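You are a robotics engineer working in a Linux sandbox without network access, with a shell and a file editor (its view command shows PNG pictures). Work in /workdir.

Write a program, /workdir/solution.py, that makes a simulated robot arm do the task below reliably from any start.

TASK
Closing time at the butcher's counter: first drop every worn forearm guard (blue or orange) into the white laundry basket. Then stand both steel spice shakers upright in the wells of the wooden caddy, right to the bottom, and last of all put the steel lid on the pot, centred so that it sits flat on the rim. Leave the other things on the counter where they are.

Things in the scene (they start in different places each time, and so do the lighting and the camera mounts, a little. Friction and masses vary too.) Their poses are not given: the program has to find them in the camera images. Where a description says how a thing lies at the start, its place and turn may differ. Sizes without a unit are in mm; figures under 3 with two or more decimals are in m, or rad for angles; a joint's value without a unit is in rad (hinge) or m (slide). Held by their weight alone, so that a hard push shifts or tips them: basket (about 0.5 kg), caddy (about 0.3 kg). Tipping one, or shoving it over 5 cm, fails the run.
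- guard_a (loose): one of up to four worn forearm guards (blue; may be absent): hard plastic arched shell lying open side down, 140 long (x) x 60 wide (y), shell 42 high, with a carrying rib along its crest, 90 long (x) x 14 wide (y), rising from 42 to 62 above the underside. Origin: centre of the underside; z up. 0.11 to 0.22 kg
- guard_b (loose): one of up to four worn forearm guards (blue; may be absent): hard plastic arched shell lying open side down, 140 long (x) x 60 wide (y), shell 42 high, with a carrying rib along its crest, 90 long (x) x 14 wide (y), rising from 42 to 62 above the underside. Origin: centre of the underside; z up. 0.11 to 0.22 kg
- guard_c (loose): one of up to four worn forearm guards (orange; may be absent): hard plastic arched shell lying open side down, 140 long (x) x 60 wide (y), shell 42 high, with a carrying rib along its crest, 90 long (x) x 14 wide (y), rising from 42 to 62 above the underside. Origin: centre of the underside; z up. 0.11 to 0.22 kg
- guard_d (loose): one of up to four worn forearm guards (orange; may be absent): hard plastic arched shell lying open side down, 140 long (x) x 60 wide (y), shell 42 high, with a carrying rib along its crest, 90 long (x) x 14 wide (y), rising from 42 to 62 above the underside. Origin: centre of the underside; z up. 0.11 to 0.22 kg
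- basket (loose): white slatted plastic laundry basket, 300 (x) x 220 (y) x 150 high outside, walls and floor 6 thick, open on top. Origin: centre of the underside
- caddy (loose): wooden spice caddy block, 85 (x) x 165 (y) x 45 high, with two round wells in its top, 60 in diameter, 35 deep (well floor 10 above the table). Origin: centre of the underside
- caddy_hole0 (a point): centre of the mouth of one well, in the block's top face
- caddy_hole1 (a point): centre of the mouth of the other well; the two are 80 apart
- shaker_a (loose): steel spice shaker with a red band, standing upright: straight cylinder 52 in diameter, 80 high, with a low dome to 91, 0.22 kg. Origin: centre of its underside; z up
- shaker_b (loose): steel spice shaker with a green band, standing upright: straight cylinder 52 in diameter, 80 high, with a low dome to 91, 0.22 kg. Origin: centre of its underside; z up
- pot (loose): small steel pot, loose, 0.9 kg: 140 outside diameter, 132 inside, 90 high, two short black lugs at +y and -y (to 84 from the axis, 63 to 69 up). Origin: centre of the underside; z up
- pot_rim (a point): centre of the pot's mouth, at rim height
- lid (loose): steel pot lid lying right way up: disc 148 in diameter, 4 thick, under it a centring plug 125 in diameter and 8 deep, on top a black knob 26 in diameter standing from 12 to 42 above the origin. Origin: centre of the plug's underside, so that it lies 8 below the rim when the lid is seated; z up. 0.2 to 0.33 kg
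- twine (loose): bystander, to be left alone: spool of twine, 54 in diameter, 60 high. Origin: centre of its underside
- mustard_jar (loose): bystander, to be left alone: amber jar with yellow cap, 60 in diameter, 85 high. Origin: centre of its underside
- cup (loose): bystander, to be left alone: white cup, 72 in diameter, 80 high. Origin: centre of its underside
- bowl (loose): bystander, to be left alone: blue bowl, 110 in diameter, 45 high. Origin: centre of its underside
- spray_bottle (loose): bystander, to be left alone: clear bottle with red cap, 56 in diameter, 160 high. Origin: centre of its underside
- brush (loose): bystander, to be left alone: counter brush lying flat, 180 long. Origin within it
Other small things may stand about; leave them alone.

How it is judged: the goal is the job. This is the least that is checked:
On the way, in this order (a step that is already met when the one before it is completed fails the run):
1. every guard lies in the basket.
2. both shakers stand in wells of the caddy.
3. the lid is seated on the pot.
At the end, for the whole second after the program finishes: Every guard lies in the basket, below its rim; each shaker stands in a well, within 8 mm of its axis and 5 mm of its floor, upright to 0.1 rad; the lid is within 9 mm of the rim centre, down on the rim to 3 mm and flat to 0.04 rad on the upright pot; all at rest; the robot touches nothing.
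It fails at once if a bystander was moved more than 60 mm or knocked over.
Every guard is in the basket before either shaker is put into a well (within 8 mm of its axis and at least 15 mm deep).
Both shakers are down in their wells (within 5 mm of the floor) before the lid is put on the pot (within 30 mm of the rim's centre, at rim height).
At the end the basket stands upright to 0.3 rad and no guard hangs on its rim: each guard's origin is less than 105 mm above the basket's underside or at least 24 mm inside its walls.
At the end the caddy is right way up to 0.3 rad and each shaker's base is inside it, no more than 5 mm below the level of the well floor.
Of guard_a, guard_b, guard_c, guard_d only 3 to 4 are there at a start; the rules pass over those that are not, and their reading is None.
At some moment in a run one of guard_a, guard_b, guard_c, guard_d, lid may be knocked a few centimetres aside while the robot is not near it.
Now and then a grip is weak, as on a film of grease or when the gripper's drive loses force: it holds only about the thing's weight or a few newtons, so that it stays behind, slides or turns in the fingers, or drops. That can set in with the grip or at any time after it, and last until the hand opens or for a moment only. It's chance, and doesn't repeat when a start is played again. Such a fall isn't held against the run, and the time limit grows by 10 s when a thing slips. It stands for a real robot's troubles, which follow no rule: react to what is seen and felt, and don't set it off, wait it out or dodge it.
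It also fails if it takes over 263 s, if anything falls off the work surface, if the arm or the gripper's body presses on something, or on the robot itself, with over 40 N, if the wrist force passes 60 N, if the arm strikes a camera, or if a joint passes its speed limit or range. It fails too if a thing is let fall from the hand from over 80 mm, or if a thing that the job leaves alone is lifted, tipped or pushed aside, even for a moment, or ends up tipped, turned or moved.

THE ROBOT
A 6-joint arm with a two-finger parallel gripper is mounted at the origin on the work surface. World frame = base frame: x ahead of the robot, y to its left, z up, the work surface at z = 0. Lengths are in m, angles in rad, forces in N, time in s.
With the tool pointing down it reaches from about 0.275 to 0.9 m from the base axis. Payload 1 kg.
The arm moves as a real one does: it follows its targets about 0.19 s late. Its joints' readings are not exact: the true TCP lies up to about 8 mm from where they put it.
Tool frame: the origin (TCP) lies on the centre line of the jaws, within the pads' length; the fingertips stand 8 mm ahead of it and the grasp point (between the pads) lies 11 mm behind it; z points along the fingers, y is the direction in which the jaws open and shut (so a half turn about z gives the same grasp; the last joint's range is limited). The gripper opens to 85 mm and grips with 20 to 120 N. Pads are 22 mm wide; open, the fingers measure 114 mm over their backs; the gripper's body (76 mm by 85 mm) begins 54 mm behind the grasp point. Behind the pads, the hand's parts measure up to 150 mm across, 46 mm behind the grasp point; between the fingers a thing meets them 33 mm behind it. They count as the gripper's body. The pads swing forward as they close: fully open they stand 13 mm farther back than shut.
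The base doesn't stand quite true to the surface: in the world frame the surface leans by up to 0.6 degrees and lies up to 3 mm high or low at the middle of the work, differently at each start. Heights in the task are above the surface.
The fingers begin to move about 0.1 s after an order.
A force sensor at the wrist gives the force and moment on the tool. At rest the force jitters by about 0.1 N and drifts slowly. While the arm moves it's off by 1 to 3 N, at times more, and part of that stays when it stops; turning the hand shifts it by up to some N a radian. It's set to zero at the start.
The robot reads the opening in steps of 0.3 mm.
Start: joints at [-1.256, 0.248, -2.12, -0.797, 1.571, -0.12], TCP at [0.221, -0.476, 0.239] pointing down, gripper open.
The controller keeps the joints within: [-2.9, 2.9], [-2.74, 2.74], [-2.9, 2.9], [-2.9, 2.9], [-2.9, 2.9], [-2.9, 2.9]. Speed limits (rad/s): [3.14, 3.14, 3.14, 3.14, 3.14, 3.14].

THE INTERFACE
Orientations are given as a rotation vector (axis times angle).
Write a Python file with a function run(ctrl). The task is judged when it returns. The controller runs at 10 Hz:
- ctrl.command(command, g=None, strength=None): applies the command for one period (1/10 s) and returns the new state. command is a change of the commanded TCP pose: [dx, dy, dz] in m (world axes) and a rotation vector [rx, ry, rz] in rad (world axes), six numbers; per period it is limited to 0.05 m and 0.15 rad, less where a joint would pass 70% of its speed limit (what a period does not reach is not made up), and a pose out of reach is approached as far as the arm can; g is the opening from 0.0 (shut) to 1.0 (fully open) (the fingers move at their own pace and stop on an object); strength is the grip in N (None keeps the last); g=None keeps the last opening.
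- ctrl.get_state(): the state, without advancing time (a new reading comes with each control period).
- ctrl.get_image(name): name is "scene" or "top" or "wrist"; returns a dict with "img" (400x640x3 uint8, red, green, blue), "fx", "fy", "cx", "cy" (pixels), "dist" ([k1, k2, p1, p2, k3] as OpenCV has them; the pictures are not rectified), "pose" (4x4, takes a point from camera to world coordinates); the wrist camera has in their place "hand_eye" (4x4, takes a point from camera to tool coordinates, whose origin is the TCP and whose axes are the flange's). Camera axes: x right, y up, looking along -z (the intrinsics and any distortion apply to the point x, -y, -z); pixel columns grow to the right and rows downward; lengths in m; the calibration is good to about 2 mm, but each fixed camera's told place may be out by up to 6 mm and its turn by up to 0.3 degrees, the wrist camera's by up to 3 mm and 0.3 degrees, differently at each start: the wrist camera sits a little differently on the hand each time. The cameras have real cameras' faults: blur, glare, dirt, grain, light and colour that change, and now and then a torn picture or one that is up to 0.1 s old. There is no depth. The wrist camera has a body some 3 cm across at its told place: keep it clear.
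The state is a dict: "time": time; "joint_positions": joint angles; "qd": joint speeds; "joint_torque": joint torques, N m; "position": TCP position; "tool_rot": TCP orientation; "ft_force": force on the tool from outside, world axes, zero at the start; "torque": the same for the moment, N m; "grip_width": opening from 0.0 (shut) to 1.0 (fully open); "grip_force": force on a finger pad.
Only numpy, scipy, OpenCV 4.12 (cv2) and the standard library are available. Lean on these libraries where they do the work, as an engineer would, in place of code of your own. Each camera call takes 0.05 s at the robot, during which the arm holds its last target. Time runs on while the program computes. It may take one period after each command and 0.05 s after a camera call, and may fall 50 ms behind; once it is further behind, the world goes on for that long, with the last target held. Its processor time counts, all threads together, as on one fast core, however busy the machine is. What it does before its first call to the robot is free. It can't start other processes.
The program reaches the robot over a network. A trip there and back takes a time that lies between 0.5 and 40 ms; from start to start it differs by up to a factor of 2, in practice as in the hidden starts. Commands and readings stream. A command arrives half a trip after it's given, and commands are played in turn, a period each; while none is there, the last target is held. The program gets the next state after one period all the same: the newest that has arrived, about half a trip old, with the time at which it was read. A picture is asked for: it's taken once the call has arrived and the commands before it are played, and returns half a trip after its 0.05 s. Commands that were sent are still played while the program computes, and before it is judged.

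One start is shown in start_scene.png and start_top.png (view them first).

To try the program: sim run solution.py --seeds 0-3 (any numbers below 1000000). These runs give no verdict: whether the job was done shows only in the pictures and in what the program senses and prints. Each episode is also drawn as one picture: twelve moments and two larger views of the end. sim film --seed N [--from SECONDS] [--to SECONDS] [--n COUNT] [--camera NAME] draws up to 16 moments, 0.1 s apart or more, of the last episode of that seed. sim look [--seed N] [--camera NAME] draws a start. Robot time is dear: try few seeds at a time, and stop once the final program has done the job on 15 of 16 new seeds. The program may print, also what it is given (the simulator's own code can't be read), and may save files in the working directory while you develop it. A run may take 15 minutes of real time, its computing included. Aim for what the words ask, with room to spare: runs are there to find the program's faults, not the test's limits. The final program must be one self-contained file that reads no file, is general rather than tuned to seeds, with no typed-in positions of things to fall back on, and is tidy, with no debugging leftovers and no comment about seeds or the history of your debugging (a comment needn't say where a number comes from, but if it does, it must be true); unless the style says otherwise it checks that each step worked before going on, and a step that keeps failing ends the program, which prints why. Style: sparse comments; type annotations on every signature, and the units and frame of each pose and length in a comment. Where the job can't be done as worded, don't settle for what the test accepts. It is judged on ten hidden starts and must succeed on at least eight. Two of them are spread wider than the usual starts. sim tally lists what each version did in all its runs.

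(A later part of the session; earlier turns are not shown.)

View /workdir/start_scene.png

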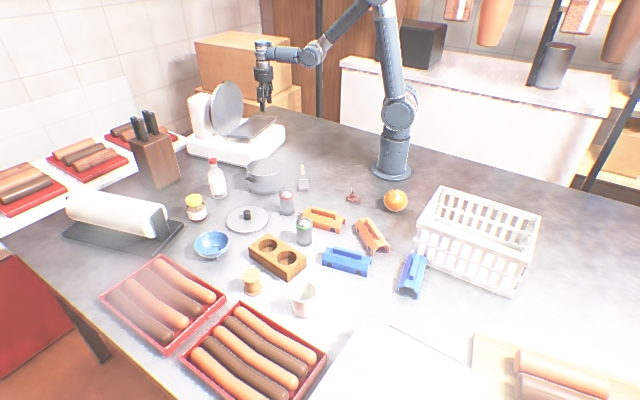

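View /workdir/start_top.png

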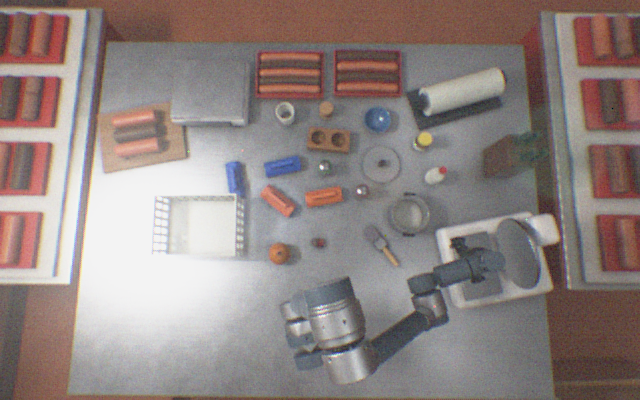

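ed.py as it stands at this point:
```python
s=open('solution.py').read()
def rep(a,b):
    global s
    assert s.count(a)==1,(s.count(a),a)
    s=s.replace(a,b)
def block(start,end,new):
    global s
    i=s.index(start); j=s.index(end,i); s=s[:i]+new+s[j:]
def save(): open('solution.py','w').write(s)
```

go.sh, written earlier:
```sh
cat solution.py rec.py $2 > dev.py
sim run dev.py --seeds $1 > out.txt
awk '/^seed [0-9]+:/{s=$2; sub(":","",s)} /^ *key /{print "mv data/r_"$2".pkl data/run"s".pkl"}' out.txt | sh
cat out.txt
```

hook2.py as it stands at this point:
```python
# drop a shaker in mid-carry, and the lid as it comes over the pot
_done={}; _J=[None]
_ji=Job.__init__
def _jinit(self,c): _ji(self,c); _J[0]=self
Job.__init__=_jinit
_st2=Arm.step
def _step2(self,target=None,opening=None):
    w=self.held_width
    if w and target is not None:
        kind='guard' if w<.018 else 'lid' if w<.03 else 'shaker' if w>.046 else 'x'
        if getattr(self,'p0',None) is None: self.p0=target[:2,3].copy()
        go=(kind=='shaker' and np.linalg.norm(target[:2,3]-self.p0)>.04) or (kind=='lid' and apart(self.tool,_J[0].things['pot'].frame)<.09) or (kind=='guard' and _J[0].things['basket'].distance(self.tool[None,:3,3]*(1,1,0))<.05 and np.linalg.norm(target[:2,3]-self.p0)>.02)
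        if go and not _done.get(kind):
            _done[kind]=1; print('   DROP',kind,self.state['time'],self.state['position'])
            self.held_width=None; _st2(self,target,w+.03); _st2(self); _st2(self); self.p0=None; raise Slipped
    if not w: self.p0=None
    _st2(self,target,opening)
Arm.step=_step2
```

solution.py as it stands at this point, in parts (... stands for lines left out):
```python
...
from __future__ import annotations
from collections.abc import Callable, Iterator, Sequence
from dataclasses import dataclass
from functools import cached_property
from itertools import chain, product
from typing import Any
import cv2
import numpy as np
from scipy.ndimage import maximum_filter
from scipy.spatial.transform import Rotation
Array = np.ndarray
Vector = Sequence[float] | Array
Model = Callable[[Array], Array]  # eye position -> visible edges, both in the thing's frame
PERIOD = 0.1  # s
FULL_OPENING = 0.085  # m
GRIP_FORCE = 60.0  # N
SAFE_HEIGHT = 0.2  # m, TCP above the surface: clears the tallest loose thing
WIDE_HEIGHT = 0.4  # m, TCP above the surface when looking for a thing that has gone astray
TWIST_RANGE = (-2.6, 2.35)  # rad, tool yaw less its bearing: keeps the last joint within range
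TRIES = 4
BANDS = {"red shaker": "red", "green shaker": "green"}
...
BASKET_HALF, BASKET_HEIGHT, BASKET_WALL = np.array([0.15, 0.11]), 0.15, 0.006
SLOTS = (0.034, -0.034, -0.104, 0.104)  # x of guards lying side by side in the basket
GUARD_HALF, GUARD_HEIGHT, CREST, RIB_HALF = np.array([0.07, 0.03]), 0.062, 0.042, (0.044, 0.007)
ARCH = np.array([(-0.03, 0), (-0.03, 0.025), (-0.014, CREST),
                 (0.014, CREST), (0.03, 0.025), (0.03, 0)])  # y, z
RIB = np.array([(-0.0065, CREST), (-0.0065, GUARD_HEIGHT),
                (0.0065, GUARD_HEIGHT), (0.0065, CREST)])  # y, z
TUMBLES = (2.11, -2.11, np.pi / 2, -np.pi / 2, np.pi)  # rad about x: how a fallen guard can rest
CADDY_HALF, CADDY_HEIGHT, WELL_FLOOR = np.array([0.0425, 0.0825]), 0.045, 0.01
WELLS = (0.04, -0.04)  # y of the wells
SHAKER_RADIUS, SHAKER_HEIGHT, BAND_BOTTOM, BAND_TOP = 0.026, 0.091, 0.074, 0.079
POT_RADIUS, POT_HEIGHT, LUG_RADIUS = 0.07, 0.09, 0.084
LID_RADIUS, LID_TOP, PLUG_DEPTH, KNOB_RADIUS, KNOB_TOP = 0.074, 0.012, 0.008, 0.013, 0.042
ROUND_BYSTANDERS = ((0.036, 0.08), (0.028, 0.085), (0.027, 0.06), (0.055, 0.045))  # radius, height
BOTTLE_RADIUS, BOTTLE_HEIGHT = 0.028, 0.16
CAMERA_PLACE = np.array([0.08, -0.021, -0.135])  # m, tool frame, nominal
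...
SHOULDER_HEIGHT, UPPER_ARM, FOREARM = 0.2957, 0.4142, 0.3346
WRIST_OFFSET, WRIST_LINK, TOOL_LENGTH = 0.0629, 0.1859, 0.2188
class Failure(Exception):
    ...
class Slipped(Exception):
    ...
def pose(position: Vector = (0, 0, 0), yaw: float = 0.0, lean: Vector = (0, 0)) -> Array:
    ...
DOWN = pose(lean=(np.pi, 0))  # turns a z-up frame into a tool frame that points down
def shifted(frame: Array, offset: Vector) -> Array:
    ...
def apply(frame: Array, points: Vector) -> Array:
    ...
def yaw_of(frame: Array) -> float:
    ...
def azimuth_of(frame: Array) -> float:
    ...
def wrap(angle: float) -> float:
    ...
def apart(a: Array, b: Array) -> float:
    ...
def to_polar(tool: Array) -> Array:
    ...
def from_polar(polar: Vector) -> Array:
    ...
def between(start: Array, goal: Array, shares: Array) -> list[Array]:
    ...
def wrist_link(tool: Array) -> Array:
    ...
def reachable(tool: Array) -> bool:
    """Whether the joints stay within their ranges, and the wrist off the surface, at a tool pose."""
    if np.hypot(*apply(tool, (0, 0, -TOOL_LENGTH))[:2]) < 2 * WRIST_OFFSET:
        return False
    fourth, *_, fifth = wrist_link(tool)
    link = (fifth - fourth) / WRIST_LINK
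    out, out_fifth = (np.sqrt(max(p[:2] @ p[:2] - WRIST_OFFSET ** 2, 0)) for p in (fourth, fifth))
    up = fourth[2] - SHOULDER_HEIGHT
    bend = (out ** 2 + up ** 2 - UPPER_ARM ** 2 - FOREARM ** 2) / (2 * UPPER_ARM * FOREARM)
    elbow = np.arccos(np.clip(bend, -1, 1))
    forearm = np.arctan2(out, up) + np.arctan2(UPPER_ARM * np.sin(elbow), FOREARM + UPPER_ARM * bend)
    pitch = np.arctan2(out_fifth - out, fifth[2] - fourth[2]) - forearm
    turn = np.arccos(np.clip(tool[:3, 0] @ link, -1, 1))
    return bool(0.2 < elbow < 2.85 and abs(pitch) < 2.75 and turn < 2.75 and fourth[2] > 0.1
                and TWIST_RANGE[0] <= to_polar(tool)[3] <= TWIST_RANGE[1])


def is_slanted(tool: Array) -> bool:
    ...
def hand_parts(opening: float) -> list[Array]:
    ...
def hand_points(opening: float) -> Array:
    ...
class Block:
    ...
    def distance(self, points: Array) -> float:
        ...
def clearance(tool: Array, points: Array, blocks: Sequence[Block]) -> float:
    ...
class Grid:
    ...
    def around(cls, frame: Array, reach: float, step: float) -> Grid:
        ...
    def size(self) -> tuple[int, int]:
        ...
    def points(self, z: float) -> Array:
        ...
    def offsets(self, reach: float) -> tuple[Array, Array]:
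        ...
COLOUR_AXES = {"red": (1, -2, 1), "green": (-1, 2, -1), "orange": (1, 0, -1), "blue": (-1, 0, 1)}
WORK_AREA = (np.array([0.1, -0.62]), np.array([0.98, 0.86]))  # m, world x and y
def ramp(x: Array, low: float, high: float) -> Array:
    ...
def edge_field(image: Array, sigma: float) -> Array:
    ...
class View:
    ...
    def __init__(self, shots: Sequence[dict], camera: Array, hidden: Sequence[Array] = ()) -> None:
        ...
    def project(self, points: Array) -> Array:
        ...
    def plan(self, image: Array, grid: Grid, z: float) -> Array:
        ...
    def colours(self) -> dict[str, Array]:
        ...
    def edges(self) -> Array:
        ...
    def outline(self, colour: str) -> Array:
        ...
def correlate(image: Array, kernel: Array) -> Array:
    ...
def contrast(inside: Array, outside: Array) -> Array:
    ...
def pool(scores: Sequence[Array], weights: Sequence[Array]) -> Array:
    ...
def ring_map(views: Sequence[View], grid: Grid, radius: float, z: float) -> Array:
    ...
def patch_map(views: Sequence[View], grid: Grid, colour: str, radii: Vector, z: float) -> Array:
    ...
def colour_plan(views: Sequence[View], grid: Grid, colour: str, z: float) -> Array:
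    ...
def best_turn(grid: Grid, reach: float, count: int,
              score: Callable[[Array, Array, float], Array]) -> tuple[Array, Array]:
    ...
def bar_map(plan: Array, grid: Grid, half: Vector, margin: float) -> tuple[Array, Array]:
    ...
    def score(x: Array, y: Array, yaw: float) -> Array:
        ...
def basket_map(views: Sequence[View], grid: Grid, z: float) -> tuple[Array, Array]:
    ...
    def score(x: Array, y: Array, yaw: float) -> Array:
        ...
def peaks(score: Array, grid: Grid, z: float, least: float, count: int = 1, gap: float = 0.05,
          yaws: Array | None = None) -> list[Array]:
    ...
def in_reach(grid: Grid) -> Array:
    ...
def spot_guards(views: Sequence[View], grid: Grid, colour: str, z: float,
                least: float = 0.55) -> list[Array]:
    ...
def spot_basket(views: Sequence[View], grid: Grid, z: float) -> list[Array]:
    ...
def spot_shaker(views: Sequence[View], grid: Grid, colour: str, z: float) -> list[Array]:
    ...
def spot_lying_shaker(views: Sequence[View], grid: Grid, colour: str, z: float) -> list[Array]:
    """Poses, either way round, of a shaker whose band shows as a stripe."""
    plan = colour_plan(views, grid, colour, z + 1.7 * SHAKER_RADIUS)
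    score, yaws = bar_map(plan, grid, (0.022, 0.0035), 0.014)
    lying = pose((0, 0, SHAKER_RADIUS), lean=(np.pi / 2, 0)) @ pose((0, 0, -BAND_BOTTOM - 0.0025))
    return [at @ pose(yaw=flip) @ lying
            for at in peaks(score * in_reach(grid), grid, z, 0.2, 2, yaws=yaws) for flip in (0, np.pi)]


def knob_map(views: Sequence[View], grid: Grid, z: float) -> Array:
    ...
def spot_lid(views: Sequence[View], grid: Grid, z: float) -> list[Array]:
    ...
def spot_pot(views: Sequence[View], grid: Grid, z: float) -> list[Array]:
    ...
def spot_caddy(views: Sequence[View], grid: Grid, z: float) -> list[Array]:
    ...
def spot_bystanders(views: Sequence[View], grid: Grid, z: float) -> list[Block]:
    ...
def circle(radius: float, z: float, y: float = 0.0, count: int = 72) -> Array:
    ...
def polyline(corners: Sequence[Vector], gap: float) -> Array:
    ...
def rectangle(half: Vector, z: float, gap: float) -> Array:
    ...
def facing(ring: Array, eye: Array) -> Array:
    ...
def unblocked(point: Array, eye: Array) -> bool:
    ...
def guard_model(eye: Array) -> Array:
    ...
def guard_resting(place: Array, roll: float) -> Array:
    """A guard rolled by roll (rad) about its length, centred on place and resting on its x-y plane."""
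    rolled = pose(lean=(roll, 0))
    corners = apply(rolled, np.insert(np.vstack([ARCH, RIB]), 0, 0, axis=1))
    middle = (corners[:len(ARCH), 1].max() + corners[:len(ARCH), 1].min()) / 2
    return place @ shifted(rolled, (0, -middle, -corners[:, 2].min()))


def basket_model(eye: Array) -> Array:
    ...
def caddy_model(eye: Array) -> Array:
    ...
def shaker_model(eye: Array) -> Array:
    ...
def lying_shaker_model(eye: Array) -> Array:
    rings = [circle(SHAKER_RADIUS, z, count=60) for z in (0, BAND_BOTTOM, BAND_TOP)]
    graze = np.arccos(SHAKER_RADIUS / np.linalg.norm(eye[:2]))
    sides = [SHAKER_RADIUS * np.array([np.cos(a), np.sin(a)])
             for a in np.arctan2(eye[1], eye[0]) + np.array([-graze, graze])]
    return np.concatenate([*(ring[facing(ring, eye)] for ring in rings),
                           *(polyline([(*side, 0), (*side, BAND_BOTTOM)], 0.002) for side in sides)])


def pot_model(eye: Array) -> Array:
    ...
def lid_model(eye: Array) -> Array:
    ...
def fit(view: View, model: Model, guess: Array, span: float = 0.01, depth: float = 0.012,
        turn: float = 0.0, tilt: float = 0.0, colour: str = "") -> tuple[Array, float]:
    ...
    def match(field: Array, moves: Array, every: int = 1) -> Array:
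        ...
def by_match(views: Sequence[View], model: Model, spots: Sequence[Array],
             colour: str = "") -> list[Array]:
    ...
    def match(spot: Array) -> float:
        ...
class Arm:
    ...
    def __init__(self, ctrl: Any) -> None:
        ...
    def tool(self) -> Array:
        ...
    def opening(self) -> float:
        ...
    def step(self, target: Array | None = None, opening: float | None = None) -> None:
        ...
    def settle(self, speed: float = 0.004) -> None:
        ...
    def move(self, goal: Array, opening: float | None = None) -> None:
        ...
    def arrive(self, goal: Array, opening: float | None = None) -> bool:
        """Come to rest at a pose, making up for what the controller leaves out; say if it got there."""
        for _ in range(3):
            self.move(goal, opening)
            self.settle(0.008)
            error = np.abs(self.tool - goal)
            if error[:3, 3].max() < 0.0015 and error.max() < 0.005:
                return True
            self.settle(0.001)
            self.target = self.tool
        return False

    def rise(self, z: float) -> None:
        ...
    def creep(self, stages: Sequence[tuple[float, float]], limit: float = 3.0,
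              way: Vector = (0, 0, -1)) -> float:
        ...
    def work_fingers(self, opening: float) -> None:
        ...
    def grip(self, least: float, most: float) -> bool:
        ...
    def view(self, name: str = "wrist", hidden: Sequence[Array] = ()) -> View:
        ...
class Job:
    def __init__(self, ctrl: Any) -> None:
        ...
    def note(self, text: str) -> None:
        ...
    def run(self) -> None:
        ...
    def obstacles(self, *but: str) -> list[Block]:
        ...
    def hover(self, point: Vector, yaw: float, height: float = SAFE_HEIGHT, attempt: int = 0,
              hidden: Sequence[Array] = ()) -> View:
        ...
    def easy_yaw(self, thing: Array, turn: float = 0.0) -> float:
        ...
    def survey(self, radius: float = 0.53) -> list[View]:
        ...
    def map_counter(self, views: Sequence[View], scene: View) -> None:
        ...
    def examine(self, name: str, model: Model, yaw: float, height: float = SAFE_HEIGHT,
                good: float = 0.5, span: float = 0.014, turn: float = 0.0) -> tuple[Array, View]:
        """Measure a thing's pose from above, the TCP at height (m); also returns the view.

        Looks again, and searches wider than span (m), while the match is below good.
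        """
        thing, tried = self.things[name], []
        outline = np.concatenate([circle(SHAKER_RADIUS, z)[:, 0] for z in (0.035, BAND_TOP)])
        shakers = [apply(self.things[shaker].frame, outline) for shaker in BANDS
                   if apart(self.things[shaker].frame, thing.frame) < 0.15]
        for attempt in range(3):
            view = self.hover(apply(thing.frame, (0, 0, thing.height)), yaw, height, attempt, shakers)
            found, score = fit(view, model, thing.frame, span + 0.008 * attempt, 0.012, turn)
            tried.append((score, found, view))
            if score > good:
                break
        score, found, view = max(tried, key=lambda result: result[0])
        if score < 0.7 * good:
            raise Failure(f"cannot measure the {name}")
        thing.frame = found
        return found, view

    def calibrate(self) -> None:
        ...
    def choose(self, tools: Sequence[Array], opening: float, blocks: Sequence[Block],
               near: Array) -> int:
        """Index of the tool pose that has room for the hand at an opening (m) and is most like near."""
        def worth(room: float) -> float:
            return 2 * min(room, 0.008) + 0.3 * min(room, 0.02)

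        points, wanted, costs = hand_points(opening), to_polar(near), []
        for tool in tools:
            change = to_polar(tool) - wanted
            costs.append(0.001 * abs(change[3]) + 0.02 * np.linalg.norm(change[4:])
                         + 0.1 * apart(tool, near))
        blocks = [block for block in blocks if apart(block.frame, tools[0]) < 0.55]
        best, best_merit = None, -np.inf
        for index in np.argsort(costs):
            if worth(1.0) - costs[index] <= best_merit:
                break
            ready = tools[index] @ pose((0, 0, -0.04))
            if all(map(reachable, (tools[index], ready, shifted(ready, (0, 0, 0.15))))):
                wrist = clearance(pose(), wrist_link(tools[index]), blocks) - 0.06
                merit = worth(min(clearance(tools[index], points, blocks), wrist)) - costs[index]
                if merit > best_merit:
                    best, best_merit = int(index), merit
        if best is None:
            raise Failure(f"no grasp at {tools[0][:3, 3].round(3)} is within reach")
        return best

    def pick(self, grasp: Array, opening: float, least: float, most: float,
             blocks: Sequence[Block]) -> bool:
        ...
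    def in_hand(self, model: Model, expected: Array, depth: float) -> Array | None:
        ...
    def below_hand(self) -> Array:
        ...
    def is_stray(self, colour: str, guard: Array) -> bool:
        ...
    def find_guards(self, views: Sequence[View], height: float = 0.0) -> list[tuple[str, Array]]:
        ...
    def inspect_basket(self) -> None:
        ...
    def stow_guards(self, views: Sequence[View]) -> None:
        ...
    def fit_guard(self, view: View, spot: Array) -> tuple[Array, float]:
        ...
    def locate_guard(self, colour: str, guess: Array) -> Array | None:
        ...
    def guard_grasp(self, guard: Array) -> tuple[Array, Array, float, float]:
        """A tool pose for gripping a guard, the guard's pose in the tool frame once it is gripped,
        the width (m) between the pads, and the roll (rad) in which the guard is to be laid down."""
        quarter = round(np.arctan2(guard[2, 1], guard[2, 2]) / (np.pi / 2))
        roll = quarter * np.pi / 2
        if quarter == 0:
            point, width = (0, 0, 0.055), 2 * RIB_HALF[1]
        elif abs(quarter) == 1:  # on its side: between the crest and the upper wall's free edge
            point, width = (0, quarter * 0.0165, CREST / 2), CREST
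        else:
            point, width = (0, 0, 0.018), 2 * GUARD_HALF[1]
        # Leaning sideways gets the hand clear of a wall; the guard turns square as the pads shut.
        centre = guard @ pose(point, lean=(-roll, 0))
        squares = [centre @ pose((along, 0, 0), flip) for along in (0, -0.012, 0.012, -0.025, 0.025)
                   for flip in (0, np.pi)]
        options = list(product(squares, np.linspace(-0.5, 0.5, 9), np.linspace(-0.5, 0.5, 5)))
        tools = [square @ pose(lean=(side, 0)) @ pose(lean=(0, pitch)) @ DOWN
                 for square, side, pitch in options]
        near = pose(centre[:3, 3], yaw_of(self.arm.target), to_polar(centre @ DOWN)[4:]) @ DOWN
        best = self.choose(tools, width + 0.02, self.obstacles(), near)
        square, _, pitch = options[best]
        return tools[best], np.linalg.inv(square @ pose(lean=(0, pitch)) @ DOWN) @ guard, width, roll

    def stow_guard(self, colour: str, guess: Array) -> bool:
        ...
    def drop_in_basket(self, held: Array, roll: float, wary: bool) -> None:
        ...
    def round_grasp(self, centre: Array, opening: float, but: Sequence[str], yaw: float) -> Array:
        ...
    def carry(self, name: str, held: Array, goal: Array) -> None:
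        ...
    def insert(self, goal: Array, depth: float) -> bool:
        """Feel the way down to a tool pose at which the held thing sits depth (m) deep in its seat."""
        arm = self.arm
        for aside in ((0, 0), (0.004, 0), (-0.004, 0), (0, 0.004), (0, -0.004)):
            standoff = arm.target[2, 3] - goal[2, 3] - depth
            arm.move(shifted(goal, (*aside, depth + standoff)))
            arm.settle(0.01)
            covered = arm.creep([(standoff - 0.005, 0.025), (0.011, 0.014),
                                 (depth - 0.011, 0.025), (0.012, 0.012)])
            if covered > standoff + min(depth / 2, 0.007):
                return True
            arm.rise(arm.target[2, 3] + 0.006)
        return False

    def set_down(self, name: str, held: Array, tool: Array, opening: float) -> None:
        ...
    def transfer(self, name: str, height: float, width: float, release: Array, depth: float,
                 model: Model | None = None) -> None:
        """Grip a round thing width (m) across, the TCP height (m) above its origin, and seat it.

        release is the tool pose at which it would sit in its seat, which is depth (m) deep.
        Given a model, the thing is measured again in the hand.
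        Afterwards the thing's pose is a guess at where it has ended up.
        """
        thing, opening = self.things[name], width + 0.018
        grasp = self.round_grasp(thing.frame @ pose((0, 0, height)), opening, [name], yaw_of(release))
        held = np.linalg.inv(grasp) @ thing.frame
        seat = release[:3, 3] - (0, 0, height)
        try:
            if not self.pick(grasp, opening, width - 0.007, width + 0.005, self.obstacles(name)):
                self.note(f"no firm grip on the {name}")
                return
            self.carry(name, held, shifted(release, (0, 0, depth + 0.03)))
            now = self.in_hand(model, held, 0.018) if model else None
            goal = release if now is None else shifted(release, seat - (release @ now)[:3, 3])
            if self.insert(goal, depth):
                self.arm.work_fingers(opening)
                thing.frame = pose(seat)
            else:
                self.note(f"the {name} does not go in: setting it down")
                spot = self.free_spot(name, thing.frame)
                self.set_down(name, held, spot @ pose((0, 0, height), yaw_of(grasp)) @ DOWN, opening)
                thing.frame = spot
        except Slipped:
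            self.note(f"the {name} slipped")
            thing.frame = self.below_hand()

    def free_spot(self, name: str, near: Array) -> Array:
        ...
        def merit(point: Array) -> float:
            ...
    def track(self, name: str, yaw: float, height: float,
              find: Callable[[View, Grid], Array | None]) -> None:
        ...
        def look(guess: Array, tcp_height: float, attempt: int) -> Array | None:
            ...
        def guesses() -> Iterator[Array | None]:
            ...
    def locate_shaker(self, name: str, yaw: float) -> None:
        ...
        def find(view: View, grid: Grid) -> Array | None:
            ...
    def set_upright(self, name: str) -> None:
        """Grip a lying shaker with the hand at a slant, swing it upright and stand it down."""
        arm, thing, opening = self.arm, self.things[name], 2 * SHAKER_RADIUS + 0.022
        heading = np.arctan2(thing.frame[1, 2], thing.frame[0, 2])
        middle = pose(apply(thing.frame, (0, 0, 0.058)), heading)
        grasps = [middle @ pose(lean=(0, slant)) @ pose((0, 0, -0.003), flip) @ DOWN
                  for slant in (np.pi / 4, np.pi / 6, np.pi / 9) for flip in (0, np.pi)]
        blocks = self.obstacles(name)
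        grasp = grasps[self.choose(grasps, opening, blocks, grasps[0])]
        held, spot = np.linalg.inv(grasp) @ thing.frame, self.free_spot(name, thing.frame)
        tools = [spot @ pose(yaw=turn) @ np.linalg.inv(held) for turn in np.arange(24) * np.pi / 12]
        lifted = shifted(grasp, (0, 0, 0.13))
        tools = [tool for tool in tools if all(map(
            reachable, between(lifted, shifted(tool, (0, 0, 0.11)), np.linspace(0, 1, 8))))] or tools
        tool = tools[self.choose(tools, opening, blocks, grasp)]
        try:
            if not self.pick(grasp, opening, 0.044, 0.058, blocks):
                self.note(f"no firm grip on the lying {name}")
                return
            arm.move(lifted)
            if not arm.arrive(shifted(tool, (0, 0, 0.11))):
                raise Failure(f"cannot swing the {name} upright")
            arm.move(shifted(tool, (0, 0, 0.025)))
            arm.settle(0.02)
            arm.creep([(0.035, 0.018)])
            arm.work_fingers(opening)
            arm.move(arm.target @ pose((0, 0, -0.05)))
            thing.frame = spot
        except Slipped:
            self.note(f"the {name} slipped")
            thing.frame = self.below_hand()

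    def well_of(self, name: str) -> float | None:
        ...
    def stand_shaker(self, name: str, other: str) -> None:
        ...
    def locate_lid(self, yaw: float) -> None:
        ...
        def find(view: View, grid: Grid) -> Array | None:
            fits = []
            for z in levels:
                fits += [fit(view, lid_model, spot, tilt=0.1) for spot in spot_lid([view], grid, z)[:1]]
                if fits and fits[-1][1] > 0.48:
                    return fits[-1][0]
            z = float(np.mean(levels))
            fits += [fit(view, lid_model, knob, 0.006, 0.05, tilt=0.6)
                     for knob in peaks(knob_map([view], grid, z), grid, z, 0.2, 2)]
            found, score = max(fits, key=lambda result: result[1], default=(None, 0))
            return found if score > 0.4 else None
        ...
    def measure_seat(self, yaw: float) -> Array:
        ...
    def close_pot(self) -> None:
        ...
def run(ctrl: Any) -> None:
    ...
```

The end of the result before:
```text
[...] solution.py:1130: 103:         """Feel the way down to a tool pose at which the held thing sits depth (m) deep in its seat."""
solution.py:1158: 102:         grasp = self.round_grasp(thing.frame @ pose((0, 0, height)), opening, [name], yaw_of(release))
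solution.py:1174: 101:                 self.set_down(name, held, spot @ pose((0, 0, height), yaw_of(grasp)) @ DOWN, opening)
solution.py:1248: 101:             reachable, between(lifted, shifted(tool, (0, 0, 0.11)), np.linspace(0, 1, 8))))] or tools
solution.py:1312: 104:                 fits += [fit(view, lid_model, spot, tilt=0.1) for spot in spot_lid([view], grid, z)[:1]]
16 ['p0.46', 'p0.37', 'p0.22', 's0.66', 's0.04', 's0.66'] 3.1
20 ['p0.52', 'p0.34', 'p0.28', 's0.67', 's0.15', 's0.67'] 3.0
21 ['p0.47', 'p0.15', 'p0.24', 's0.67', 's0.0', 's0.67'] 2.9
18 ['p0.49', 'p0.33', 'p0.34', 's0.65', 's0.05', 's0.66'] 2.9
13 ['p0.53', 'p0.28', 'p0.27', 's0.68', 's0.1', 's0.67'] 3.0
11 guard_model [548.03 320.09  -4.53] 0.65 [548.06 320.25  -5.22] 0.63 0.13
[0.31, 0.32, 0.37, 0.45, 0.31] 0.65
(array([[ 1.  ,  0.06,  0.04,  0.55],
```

```bash
cd /workdir; python3 - <<'E'
from ed import *
rep("Whether the joints stay within their ranges, and the wrist off the surface, at a tool pose.","Whether a tool pose keeps the joints within range and the wrist off the surface.")
rep("    forearm = np.arctan2(out, up) + np.arctan2(UPPER_ARM * np.sin(elbow), FOREARM + UPPER_ARM * bend)\n","    forearm = np.arctan2(out, up) + np.arctan2(np.sin(elbow), FOREARM / UPPER_ARM + bend)\n")
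rep('''    return [at @ pose(yaw=flip) @ lying
            for at in peaks(score * in_reach(grid), grid, z, 0.2, 2, yaws=yaws) for flip in (0, np.pi)]''','''    stripes = peaks(score * in_reach(grid), grid, z, 0.2, 2, yaws=yaws)
    return [stripe @ pose(yaw=flip) @ lying for stripe in stripes for flip in (0, np.pi)]''')
rep("A guard rolled by roll (rad) about its length, centred on place and resting on its x-y plane.","The pose of a guard rolled (rad) about its length and resting centred on the pose place.")
rep('''    return np.concatenate([*(ring[facing(ring, eye)] for ring in rings),
                           *(polyline([(*side, 0), (*side, BAND_BOTTOM)], 0.002) for side in sides)])''','''    lines = [polyline([(*side, 0), (*side, BAND_BOTTOM)], 0.002) for side in sides]
    return np.concatenate([*(ring[facing(ring, eye)] for ring in rings), *lines])''')
rep("Come to rest at a pose, making up for what the controller leaves out; say if it got there.","Come to rest at a pose, making up for what the controller leaves out; True if there.")
rep('''            view = self.hover(apply(thing.frame, (0, 0, thing.height)), yaw, height, attempt, shakers)
''','''            view = self.hover(top, yaw, height, attempt, shakers)
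''')
rep("        thing, tried = self.things[name], []\n","        thing, tried = self.things[name], []\n        top = apply(thing.frame, (0, 0, thing.height))\n")
rep("Index of the tool pose that has room for the hand at an opening (m) and is most like near.","Index of the tool pose most like near that leaves room for the hand (opening in m).")
rep("        return tools[best], np.linalg.inv(square @ pose(lean=(0, pitch)) @ DOWN) @ guard, width, roll\n","        held = np.linalg.inv(square @ pose(lean=(0, pitch)) @ DOWN) @ guard\n        return tools[best], held, width, roll\n")
rep("Feel the way down to a tool pose at which the held thing sits depth (m) deep in its seat.","Feel the way down to a tool pose at which the held thing is seated depth (m) deep.")
rep("        grasp = self.round_grasp(thing.frame @ pose((0, 0, height)), opening, [name], yaw_of(release))\n","        grip = pose((0, 0, height))\n        grasp = self.round_grasp(thing.frame @ grip, opening, [name], yaw_of(release))\n")
rep("spot @ pose((0, 0, height), yaw_of(grasp)) @ DOWN, opening)","spot @ grip @ pose(yaw=yaw_of(grasp)) @ DOWN, opening)")
rep('''        tools = [tool for tool in tools if all(map(
            reachable, between(lifted, shifted(tool, (0, 0, 0.11)), np.linspace(0, 1, 8))))] or tools
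''','''        swings = [between(lifted, shifted(t, (0, 0, 0.11)), np.linspace(0, 1, 8)) for t in tools]
        tools = [t for t, swing in zip(tools, swings) if all(map(reachable, swing))] or tools
''')
rep('''                fits += [fit(view, lid_model, spot, tilt=0.1) for spot in spot_lid([view], grid, z)[:1]]
''','''                spots = spot_lid([view], grid, z)
                fits += [fit(view, lid_model, spot, tilt=0.1) for spot in spots[:1]]
''')
save()
E
wc -l solution.py; grep -oE "^\s*(def|class) \w+" solution.py | sort | uniq -d
sed -e "s/np.linalg.norm(target\[:2,3\]-self.p0)>.04)/(np.linalg.norm(target[:2,3]-self.p0)>.04 if not _done.get('shaker') else not _done.get('s2') and len(_J[0].free_wells)==1 and _J[0].things['caddy'].distance(self.tool[None,:3,3]*(1,1,0))<.0 and _done.update(shaker=0,s2=1) is None))/" hook2.py > hook3.py
time bash go.sh 13,23,24,25 hook3.py > /dev/null; grep -vE "creep 38|  v[0-9]+ (basket|caddy)|cover|   by" out.txt | awk '/ v[0-9]+ /{if($3<0.42)next}{print}' | cut -c1-130
```

```text
1358 solution.py
        def find
    def __init__
    def match
    def score
seed 13: ran (167.89 s, 9.62 s of it while the program computed)
  peaks (forces smoothed over 0.04 s; joint_speed as a share of its limit): {'wrist_N': 10.9, 'joint_speed': 0.42}
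  printed:
          v2 pot 0.43 at [ 430.8 -371.8   -8.6] d [-1.7 -1.8 -8.6] up [0. 0.] 0.08s
          v3 pot 0.53 at [ 431.  -370.8   -3.8] d [-1.5 -0.8 -3.8] up [0. 0.] 0.07s
          v3 shaker 0.67 at [459.1 -46.5   0. ] d [-0.9  1.   0. ] up [0. 0.] 0.02s
          v4 shaker 0.68 at [459.  -49.1   1.5] d [-1.  -1.6  1.5] up [0. 0.] 0.02s
          v3 shaker 0.64 at [ 634.6 -143.1   -6. ] d [ 2.1 -0.6 -6. ] up [0. 0.] 0.02s
          v4 shaker 0.67 at [ 634.  -147.3   -9. ] d [ 1.5 -4.8 -9. ] up [0. 0.] 0.02s
      22.1 s  cal [-0.428 -4.239  0.   ] surf -4.7
          v10 guard 0.59 at [399.4 219.9  -2.8] d [ 3.4 -0.1  1.9] up [0. 0.] 0.11s
          choose room 13 polar [-0.29 -0.   -0.  ] off 0
       DROP guard 34.4583 [0.407 0.266 0.243]
      34.8 s  the blue guard slipped
          v14 guard 0.64 at [415.3  73.9  -3.5] d [ 1.5 -4.9  1.1] up [0. 0.] 0.12s
          choose room 66 polar [-1.25 -0.    0.  ] off 0
          v15 guard 0.42 at [374.8 420.  189.7] d [-0.3  0.4  1.9] up [ 0. -0.] 0.05s
          creep 62.0 of 62
      54.7 s  blue guard dropped into the basket
          v16 guard 0.66 at [599.4 264.5  -5. ] d [ 3.4 -3.5 -0.4] up [0. 0.] 0.11s
          choose room 82 polar [-1. -0.  0.] off 0
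          creep 62.0 of 62
      68.0 s  orange guard dropped into the basket
      82.7 s  no guard is left outside the basket
          choose room 71 polar [ 1.49  0.   -0.  ] off 0
          v27 shaker 0.72 at [459.3 -44.7  -2.4] d [  1.3  -3.2 -12.7] up [0. 0.] 0.02s
          choose room 56 polar [ 1.69  0.   -0.  ] off 0
       DROP shaker 94.0917 [ 0.468 -0.04   0.125]
      94.4 s  the red shaker slipped
          v28 lying_shaker 0.49 at [497.7 -12.8  24.3] d [ -1.8   3.  -12. ] up [-0.99 -0.16] 0.08s
          choose room 104 polar [ 0.22  0.06 -0.34] off 1
          choose room 26 polar [-2.07  1.06 -0.61] off 59
          creep 18.5 of 35
          v29 shaker 0.72 at [497.1 -14.2  -2.4] d [ -0.6  -3.4 -12.7] up [0. 0.] 0.02s
          choose room 26 polar [ 1.62  0.   -0.  ] off 0
          creep 63.6 of 72
          v31 shaker 0.71 at [607.5  60.6   7. ] d [ 0.4 -1.9 -3.4] up [0. 0.] 0.02s
     132.6 s  red shaker stands in a well
          choose room 29 polar [ 1.62  0.   -0.  ] off 0
          v33 shaker 0.71 at [ 635.7 -140.1   -6.5] d [  1.2  -3.6 -16.9] up [0. 0.] 0.02s
          choose room 60 polar [ 1.8  0.  -0. ] off 0
       DROP shaker 140.7417 [ 0.618 -0.051  0.127]
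     141.0 s  the green shaker slipped
          v34 shaker 0.72 at [607.5 -19.8   5.1] d [ 0.2 -0.3 -5.3] up [0. 0.] 0.02s
     142.7 s  green shaker stands in a well
          v35 pot 0.44 at [ 434.9 -365.9   -3.8] d [ 2.4  4.1 -3.8] up [0. 0.] 0.08s
          v36 lid 0.74 at [ 604.7 -295.    -4.7] d [-0.8  0.   0. ] up [ 0.01 -0.01] 0.18s
          choose room 35 polar [-0.25 -0.    0.  ] off 0
       DROP lid 153.5083 [ 0.514 -0.34   0.141]
     153.8 s  the lid slipped
          v37 lid 0.63 at [ 464.8 -356.3   84.5] d [ 2.5 -0.9  7.1] up [0.02 0.  ] 0.20s
          choose room 18 polar [-0.05 -0.    0.  ] off 0
          v38 lid 0.50 at [ 436.7 -365.7  117.6] d [1.7 0.2 1.5] up [-0. -0.] 0.03s
          creep 39.2 of 48
          v39 lid 0.64 at [ 436.7 -366.6   78.4] d [-1.2  0.4  1.1] up [ 0.   -0.01] 0.20s
     166.3 s  lid sits on the pot
    key 25173
seed 23: ran (167.29 s, 12.65 s of it while the program computed)
  peaks (forces smoothed over 0.04 s; joint_speed as a share of its limit): {'wrist_N': 9.02, 'joint_speed': 0.51}
  printed:
          v2 pot 0.47 at [ 544.9 -396.     4.1] d [-0.1  1.5  4.1] up [0. 0.] 0.08s
          v3 pot 0.48 at [ 543.2 -396.2    5.2] d [-1.8  1.3  5.2] up [0. 0.] 0.07s
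          v3 shaker 0.64 at [529.6 -80.5   3.8] d [-0.4 -0.5  3.8] up [0. 0.] 0.02s
          v4 shaker 0.67 at [528.5 -85.1   2.6] d [-1.5 -5.1  2.6] up [0. 0.] 0.02s
          v3 shaker 0.65 at [ 508.4 -218.5   -1.1] d [-1.6 -1.  -1.1] up [0. 0.] 0.02s
          v2 shaker 0.66 at [ 511.7 -213.6    0.4] d [1.7 3.9 0.4] up [0. 0.] 0.02s
      23.5 s  cal [ 1.216 -2.923  0.   ] surf 0.8
          v10 guard 0.60 at [436.2  15.   -1.9] d [ 0.2 -1.  -2.6] up [0. 0.] 0.12s
          choose room 65 polar [-1.11 -0.    0.  ] off 0
       DROP guard 36.4417 [0.423 0.124 0.244]
      36.7 s  the orange guard slipped
          v14 guard 0.62 at [657.4 241.5  -3. ] d [ 1.4 -2.5 -3.8] up [0. 0.] 0.12s
          choose room 57 polar [-0.92 -0.    0.  ] off 0
          v15 guard 0.47 at [301.8 334.9 190.6] d [1.2 0.1 2.2] up [0. 0.] 0.04s
          creep 62.0 of 62
      56.4 s  blue guard dropped into the basket
          v16 guard 0.60 at [608.4 116.2  -1.9] d [ 0.4  0.2 -2.6] up [0. 0.] 0.12s
          choose room 39 polar [-0.93 -0.    0.  ] off 0
          v17 guard 0.44 at [304.3 404.6 197. ] d [ 0.5 -0.   1.1] up [-0.01 -0.25] 0.04s
          creep 62.0 of 62
      70.7 s  blue guard dropped into the basket
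      81.5 s  no guard is left outside the basket
          choose room 43 polar [-1.45  0.    0.  ] off 0
          v25 shaker 0.71 at [533.5 -80.6   0.8] d [ -0.5   3.4 -15. ] up [0. 0.] 0.02s
          choose room 33 polar [-1.49  0.    0.  ] off 0
      91.8 s  the red shaker slipped
          v26 shaker 0.71 at [532.8 -80.5   1.1] d [  0.7   2.4 -14.6] up [0. 0.] 0.02s
          choose room 34 polar [-1.49  0.    0.  ] off 0
       DROP shaker 100.5083 [ 0.535 -0.081  0.126]
     100.8 s  the red shaker slipped
          v28 lying_shaker 0.56 at [539.7 -57.2  28.2] d [ -0.2   5.4 -13.5] up [-0.58  0.81] 0.09s
          v29 lying_shaker 0.61 at [538.6 -58.5  28.2] d [ -1.6   1.4 -13.5] up [-0.58  0.81] 0.08s
          choose room 30 polar [ 2.22 -0.43 -0.31] off 1
          choose room 32 polar [-1.72 -1.01  0.27] off 58
          creep 22.8 of 35
          v30 shaker 0.71 at [536.2 -66.9   1.1] d [ -0.4   3.5 -14.6] up [0. 0.] 0.02s
          choose room 34 polar [-1.51  0.    0.  ] off 0
          creep 62.0 of 72
          v32 shaker 0.71 at [ 653.3 -122.5   11.6] d [ 0.6  1.9 -4.1] up [0. 0.] 0.02s
     141.6 s  red shaker stands in a well
          choose room 27 polar [-1.33  0.    0.  ] off 0
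          v34 shaker 0.71 at [ 514.2 -215.6   -0.4] d [  0.2   3.9 -16.1] up [0. 0.] 0.02s
          choose room 43 polar [-1.24  0.    0.  ] off 0
       DROP shaker 149.7167 [ 0.608 -0.21   0.13 ]
     150.0 s  the green shaker slipped
    stopped: cannot find the green shaker
    key 22125
seed 24: ran (189.78 s, 14.53 s of it while the program computed)
  peaks (forces smoothed over 0.04 s; joint_speed as a share of its limit): {'wrist_N': 18.25, 'joint_speed': 0.46}
  printed:
          v2 pot 0.51 at [ 387.5 -357.8  -11.2] d [ -0.   -2.8 -11.2] up [0. 0.] 0.08s
          v3 pot 0.55 at [ 387.  -357.8  -10.5] d [ -0.5  -2.8 -10.5] up [0. 0.] 0.05s
          v4 shaker 0.65 at [565.    3.9  -1.5] d [ 0.  -1.1 -1.5] up [0. 0.] 0.02s
          v3 shaker 0.67 at [567.    6.3   0. ] d [2.  1.3 0. ] up [0. 0.] 0.02s
          v3 shaker 0.65 at [ 683.4 -153.6   -6. ] d [ 3.4 -1.1 -6. ] up [0. 0.] 0.02s
          v4 shaker 0.68 at [ 681.4 -156.6   -9. ] d [ 1.4 -4.1 -9. ] up [0. 0.] 0.02s
      20.5 s  cal [-2.697  0.408  0.   ] surf -3.2
          v10 guard 0.55 at [621.9 311.3  -3.2] d [ 1.9 -0.7  0. ] up [0. 0.] 0.12s
          choose room 95 polar [-1.51 -0.    0.  ] off 0
       DROP guard 32.7917 [0.52  0.373 0.243]
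      33.1 s  the blue guard slipped
          v14 guard 0.68 at [434.4  32.2  -5.5] d [ 2.4  0.2 -2.3] up [0. 0.] 0.11s
          choose room 68 polar [-0.07 -0.    0.  ] off 0
          v15 guard 0.46 at [355.5 425.4 189.6] d [ 1.4 -0.3  1.9] up [0. 0.] 0.04s
          creep 57.4 of 62
      53.4 s  orange guard dropped into the basket
          v16 guard 0.68 at [621.6 126.1  -4. ] d [ 1.6  2.1 -0.8] up [0. 0.] 0.11s
          choose room 32 polar [ 0.44 -0.   -0.  ] off 0
          v17 guard 0.45 at [323.5 292.7 198. ] d [1.1 1.  2.6] up [0.06 0.24] 0.04s
          creep 62.0 of 62
      68.3 s  orange guard dropped into the basket
          v19 guard 0.64 at [ 426.7 -154.6   -7. ] d [ 2.7  1.4 -3.8] up [0. 0.] 0.12s
          choose room 52 polar [ 0.3 -0.   0. ] off 0
          v20 guard 0.45 at [371.1 493.4 195.1] d [ 0.9 -0.4  0. ] up [-0.06 -0.24] 0.04s
          creep 47.5 of 62
      84.8 s  blue guard dropped into the basket
      95.8 s  no guard is left outside the basket
          choose room 27 polar [-1.63  0.    0.  ] off 0
          v28 shaker 0.71 at [563.7   3.3  -4. ] d [  0.7   2.3 -15.8] up [0. 0.] 0.02s
          choose room 40 polar [-1.59  0.    0.  ] off 0
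       DROP shaker 108.7417 [0.566 0.003 0.125]
     109.0 s  the red shaker slipped
          v33 lying_shaker 0.52 at [439.8 119.   15.3] d [ -6.7   3.4 -22.5] up [0.43 0.9 ] 0.09s
          v36 lying_shaker 0.57 at [441.8 113.7  26.9] d [ -4.7   3.4 -10.9] up [0.42 0.91] 0.09s
          choose room -2 polar [ 0.8  -0.71  0.33] off 0
          choose room 8 polar [-2.34 -0.68  0.39] off 58
          creep 110.0 of 110
          creep 18.4 of 35
          v37 shaker 0.71 at [443.3 115.2  -2.9] d [ -0.5   3.5 -14.6] up [0. 0.] 0.02s
          choose room 70 polar [-1.84  0.    0.  ] off 0
          creep 61.1 of 72
          v39 shaker 0.71 at [700.3  34.4   6.9] d [ 0.1  0.3 -4.9] up [0. 0.] 0.02s
     165.7 s  red shaker stands in a well
          choose room 20 polar [-1.95  0.    0.  ] off 0
          v41 shaker 0.71 at [ 680.9 -154.6   -5.9] d [  0.9   3.9 -17.6] up [0. 0.] 0.02s
          choose room 20 polar [-1.79  0.    0.  ] off 0
       DROP shaker 174.0 [ 0.691 -0.077  0.127]
     174.3 s  the green shaker slipped
          v42 shaker 0.72 at [694.6 -41.3   5.8] d [ 1.3  1.4 -6. ] up [0. 0.] 0.02s
     175.8 s  green shaker stands in a well
          v43 pot 0.46 at [ 385.6 -356.4   -7.5] d [-1.9 -1.4 -7.5] up [0. 0.] 0.12s
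          v44 lid 0.72 at [ 581.6 -257.7   -6.2] d [-1.9 -1.7 -3. ] up [ 0.   -0.02] 0.18s
          choose room 51 polar [-0.32 -0.    0.  ] off 0
       DROP lid 186.9083 [ 0.45  -0.334  0.227]
     187.2 s  the lid slipped
          v45 lid 0.61 at [ 384.9 -356.9   72.4] d [-5.1 -2.2 -6.4] up [ 0.01 -0.01] 0.18s
     188.1 s  lid sits on the pot
    key 20521
seed 25: stopped at 193.56 s: the force at the wrist passed 60 N (193.56 s, 11.01 s of it while the program computed)
  peaks (forces smoothed over 0.04 s; joint_speed as a share of its limit): {'wrist_N': 61.79, 'joint_speed': 0.43}
  printed:
          v2 pot 0.50 at [ 299.2 -363.2   -1.1] d [-0.8 -0.7 -1.1] up [0. 0.] 0.08s
          v3 pot 0.43 at [ 299.2 -362.7    1.1] d [-0.8 -0.2  1.1] up [0. 0.] 0.08s
          v3 shaker 0.63 at [ 603.7 -116.9   -3.8] d [ 1.2  0.6 -3.8] up [0. 0.] 0.02s
          v4 shaker 0.67 at [ 601.2 -121.4   -8.2] d [-1.3 -3.9 -8.2] up [0. 0.] 0.02s
          v3 shaker 0.64 at [508.5 -83.1  -3.4] d [-1.5 -0.6 -3.4] up [0. 0.] 0.02s
          v4 shaker 0.66 at [506.4 -87.6  -7.1] d [-3.6 -5.1 -7.1] up [0. 0.] 0.02s
      19.4 s  cal [0.874 0.15  0.   ] surf -5.8
          v10 guard 0.63 at [534.1 226.5  -5.4] d [2.1 2.5 0.4] up [0. 0.] 0.12s
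          choose room 31 polar [ 0.99 -0.   -0.  ] off 0
       DROP guard 33.0167 [0.489 0.313 0.239]
      33.3 s  the orange guard slipped
          v14 guard 0.53 at [669.2 263.4  29.8] d [ 6.5 -4.1 -3. ] up [-0.06  0.86] 0.11s
          choose room 113 polar [-0.34 -0.54 -0.04] off 0
          v15 guard 0.46 at [353.5 441.4 211. ] d [ 1.4 -0.4 -3.8] up [0.1 1. ] 0.04s
          creep 62.0 of 62
      57.3 s  orange guard dropped into the basket
          v16 guard 0.59 at [667.2 187.   -8.4] d [ 3.2 -1.  -2.6] up [0. 0.] 0.12s
          choose room 44 polar [-0.61 -0.    0.  ] off 0
          v17 guard 0.46 at [348.  394.5 185.7] d [ 0.2 -0.4  1.1] up [0. 0.] 0.07s
          creep 62.0 of 62
      71.6 s  blue guard dropped into the basket
          v18 guard 0.61 at [416.4  37.1  -4.7] d [ 0.4 -2.9  1.1] up [0. 0.] 0.12s
          choose room 69 polar [-1.87  0.    0.  ] off 0
          v19 guard 0.43 at [339.  324.7 192.5] d [-1.7 -0.5  0.4] up [0.02 0.25] 0.04s
          creep 62.0 of 62
      87.0 s  blue guard dropped into the basket
          v20 guard 0.67 at [ 407.1 -169.9   -2.8] d [ 3.1 -1.9  3. ] up [0. 0.] 0.11s
          choose room 46 polar [ 0.02 -0.    0.  ] off 0
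          v21 guard 0.44 at [361.7 531.7 192.8] d [ 0.6 -0.4  0.7] up [-0.02 -0.25] 0.04s
          creep 56.3 of 62
     103.1 s  orange guard dropped into the basket
     113.8 s  no guard is left outside the basket
          choose room 48 polar [ 1.49 -0.   -0.  ] off 0
          v29 shaker 0.72 at [ 603.9 -120.4   -5.1] d [ -0.6  -2.9 -14.2] up [0. 0.] 0.02s
          choose room 21 polar [ 2.01  0.   -0.  ] off 0
     125.1 s  the red shaker slipped
          v30 shaker 0.72 at [ 605.1 -119.8   -5.1] d [  0.4  -3.3 -14.2] up [0. 0.] 0.02s
          choose room 22 polar [ 2.01  0.   -0.  ] off 0
       DROP shaker 134.075 [ 0.611 -0.113  0.125]
     134.4 s  the red shaker slipped
          v32 lying_shaker 0.59 at [634.2 -99.7  24.3] d [ -0.8   0.1 -10.9] up [-0.99 -0.14] 0.08s
          choose room -15 polar [ 0.32  0.05 -0.35] off 1
          choose room 26 polar [-1.65  1.18 -0.32] off 58
          creep 110.0 of 110
          creep 20.9 of 35
          v33 shaker 0.72 at [ 635.2 -119.3   -5.4] d [ -1.   -3.6 -14.6] up [0. 0.] 0.03s
          choose room 35 polar [ 1.65 -0.   -0.  ] off 0
          creep 65.9 of 72
          v35 shaker 0.72 at [669.6 -14.2   4.3] d [ 0.6 -2.  -4.9] up [0. 0.] 0.02s
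     174.3 s  red shaker stands in a well
          choose room 31 polar [ 1.35 -0.   -0.  ] off 0
          v37 shaker 0.72 at [506.7 -87.   -5.4] d [ -1.3  -2.5 -14.6] up [0. 0.] 0.02s
          choose room 60 polar [ 1.62 -0.   -0.  ] off 0
       DROP shaker 182.8167 [0.634 0.013 0.185]
     183.1 s  the green shaker slipped
          v38 lying_shaker 0.57 at [783.7  21.8  13.4] d [  8.3  -1.1 -21.8] up [0.17 0.98] 0.09s
          v38 lying_shaker 0.44 at [805.8 173.3  34.8] d [10.4 -1.2 -0.4] up [-0.16 -0.99] 0.09s
          v39 lying_shaker 0.60 at [826.9  14.9  14.6] d [  5.2  -3.1 -20.6] up [0.14 0.99] 0.09s
          choose room -17 polar [ 1.35 -0.35  0.05] off 1
          choose room 20 polar [ 1.22  1.06 -0.61] off 243
          creep 110.0 of 110
    key 22593
seed 13 drawn, picture: /workdir/pics/film_34_13.png
seed 23 drawn, picture: /workdir/pics/film_34_23.png
seed 24 drawn, picture: /workdir/pics/film_34_24.png
seed 25 drawn, picture: /workdir/pics/film_34_25.png
4 run

real	3m30.826s
user	0m0.040s
sys	0m0.012s
```

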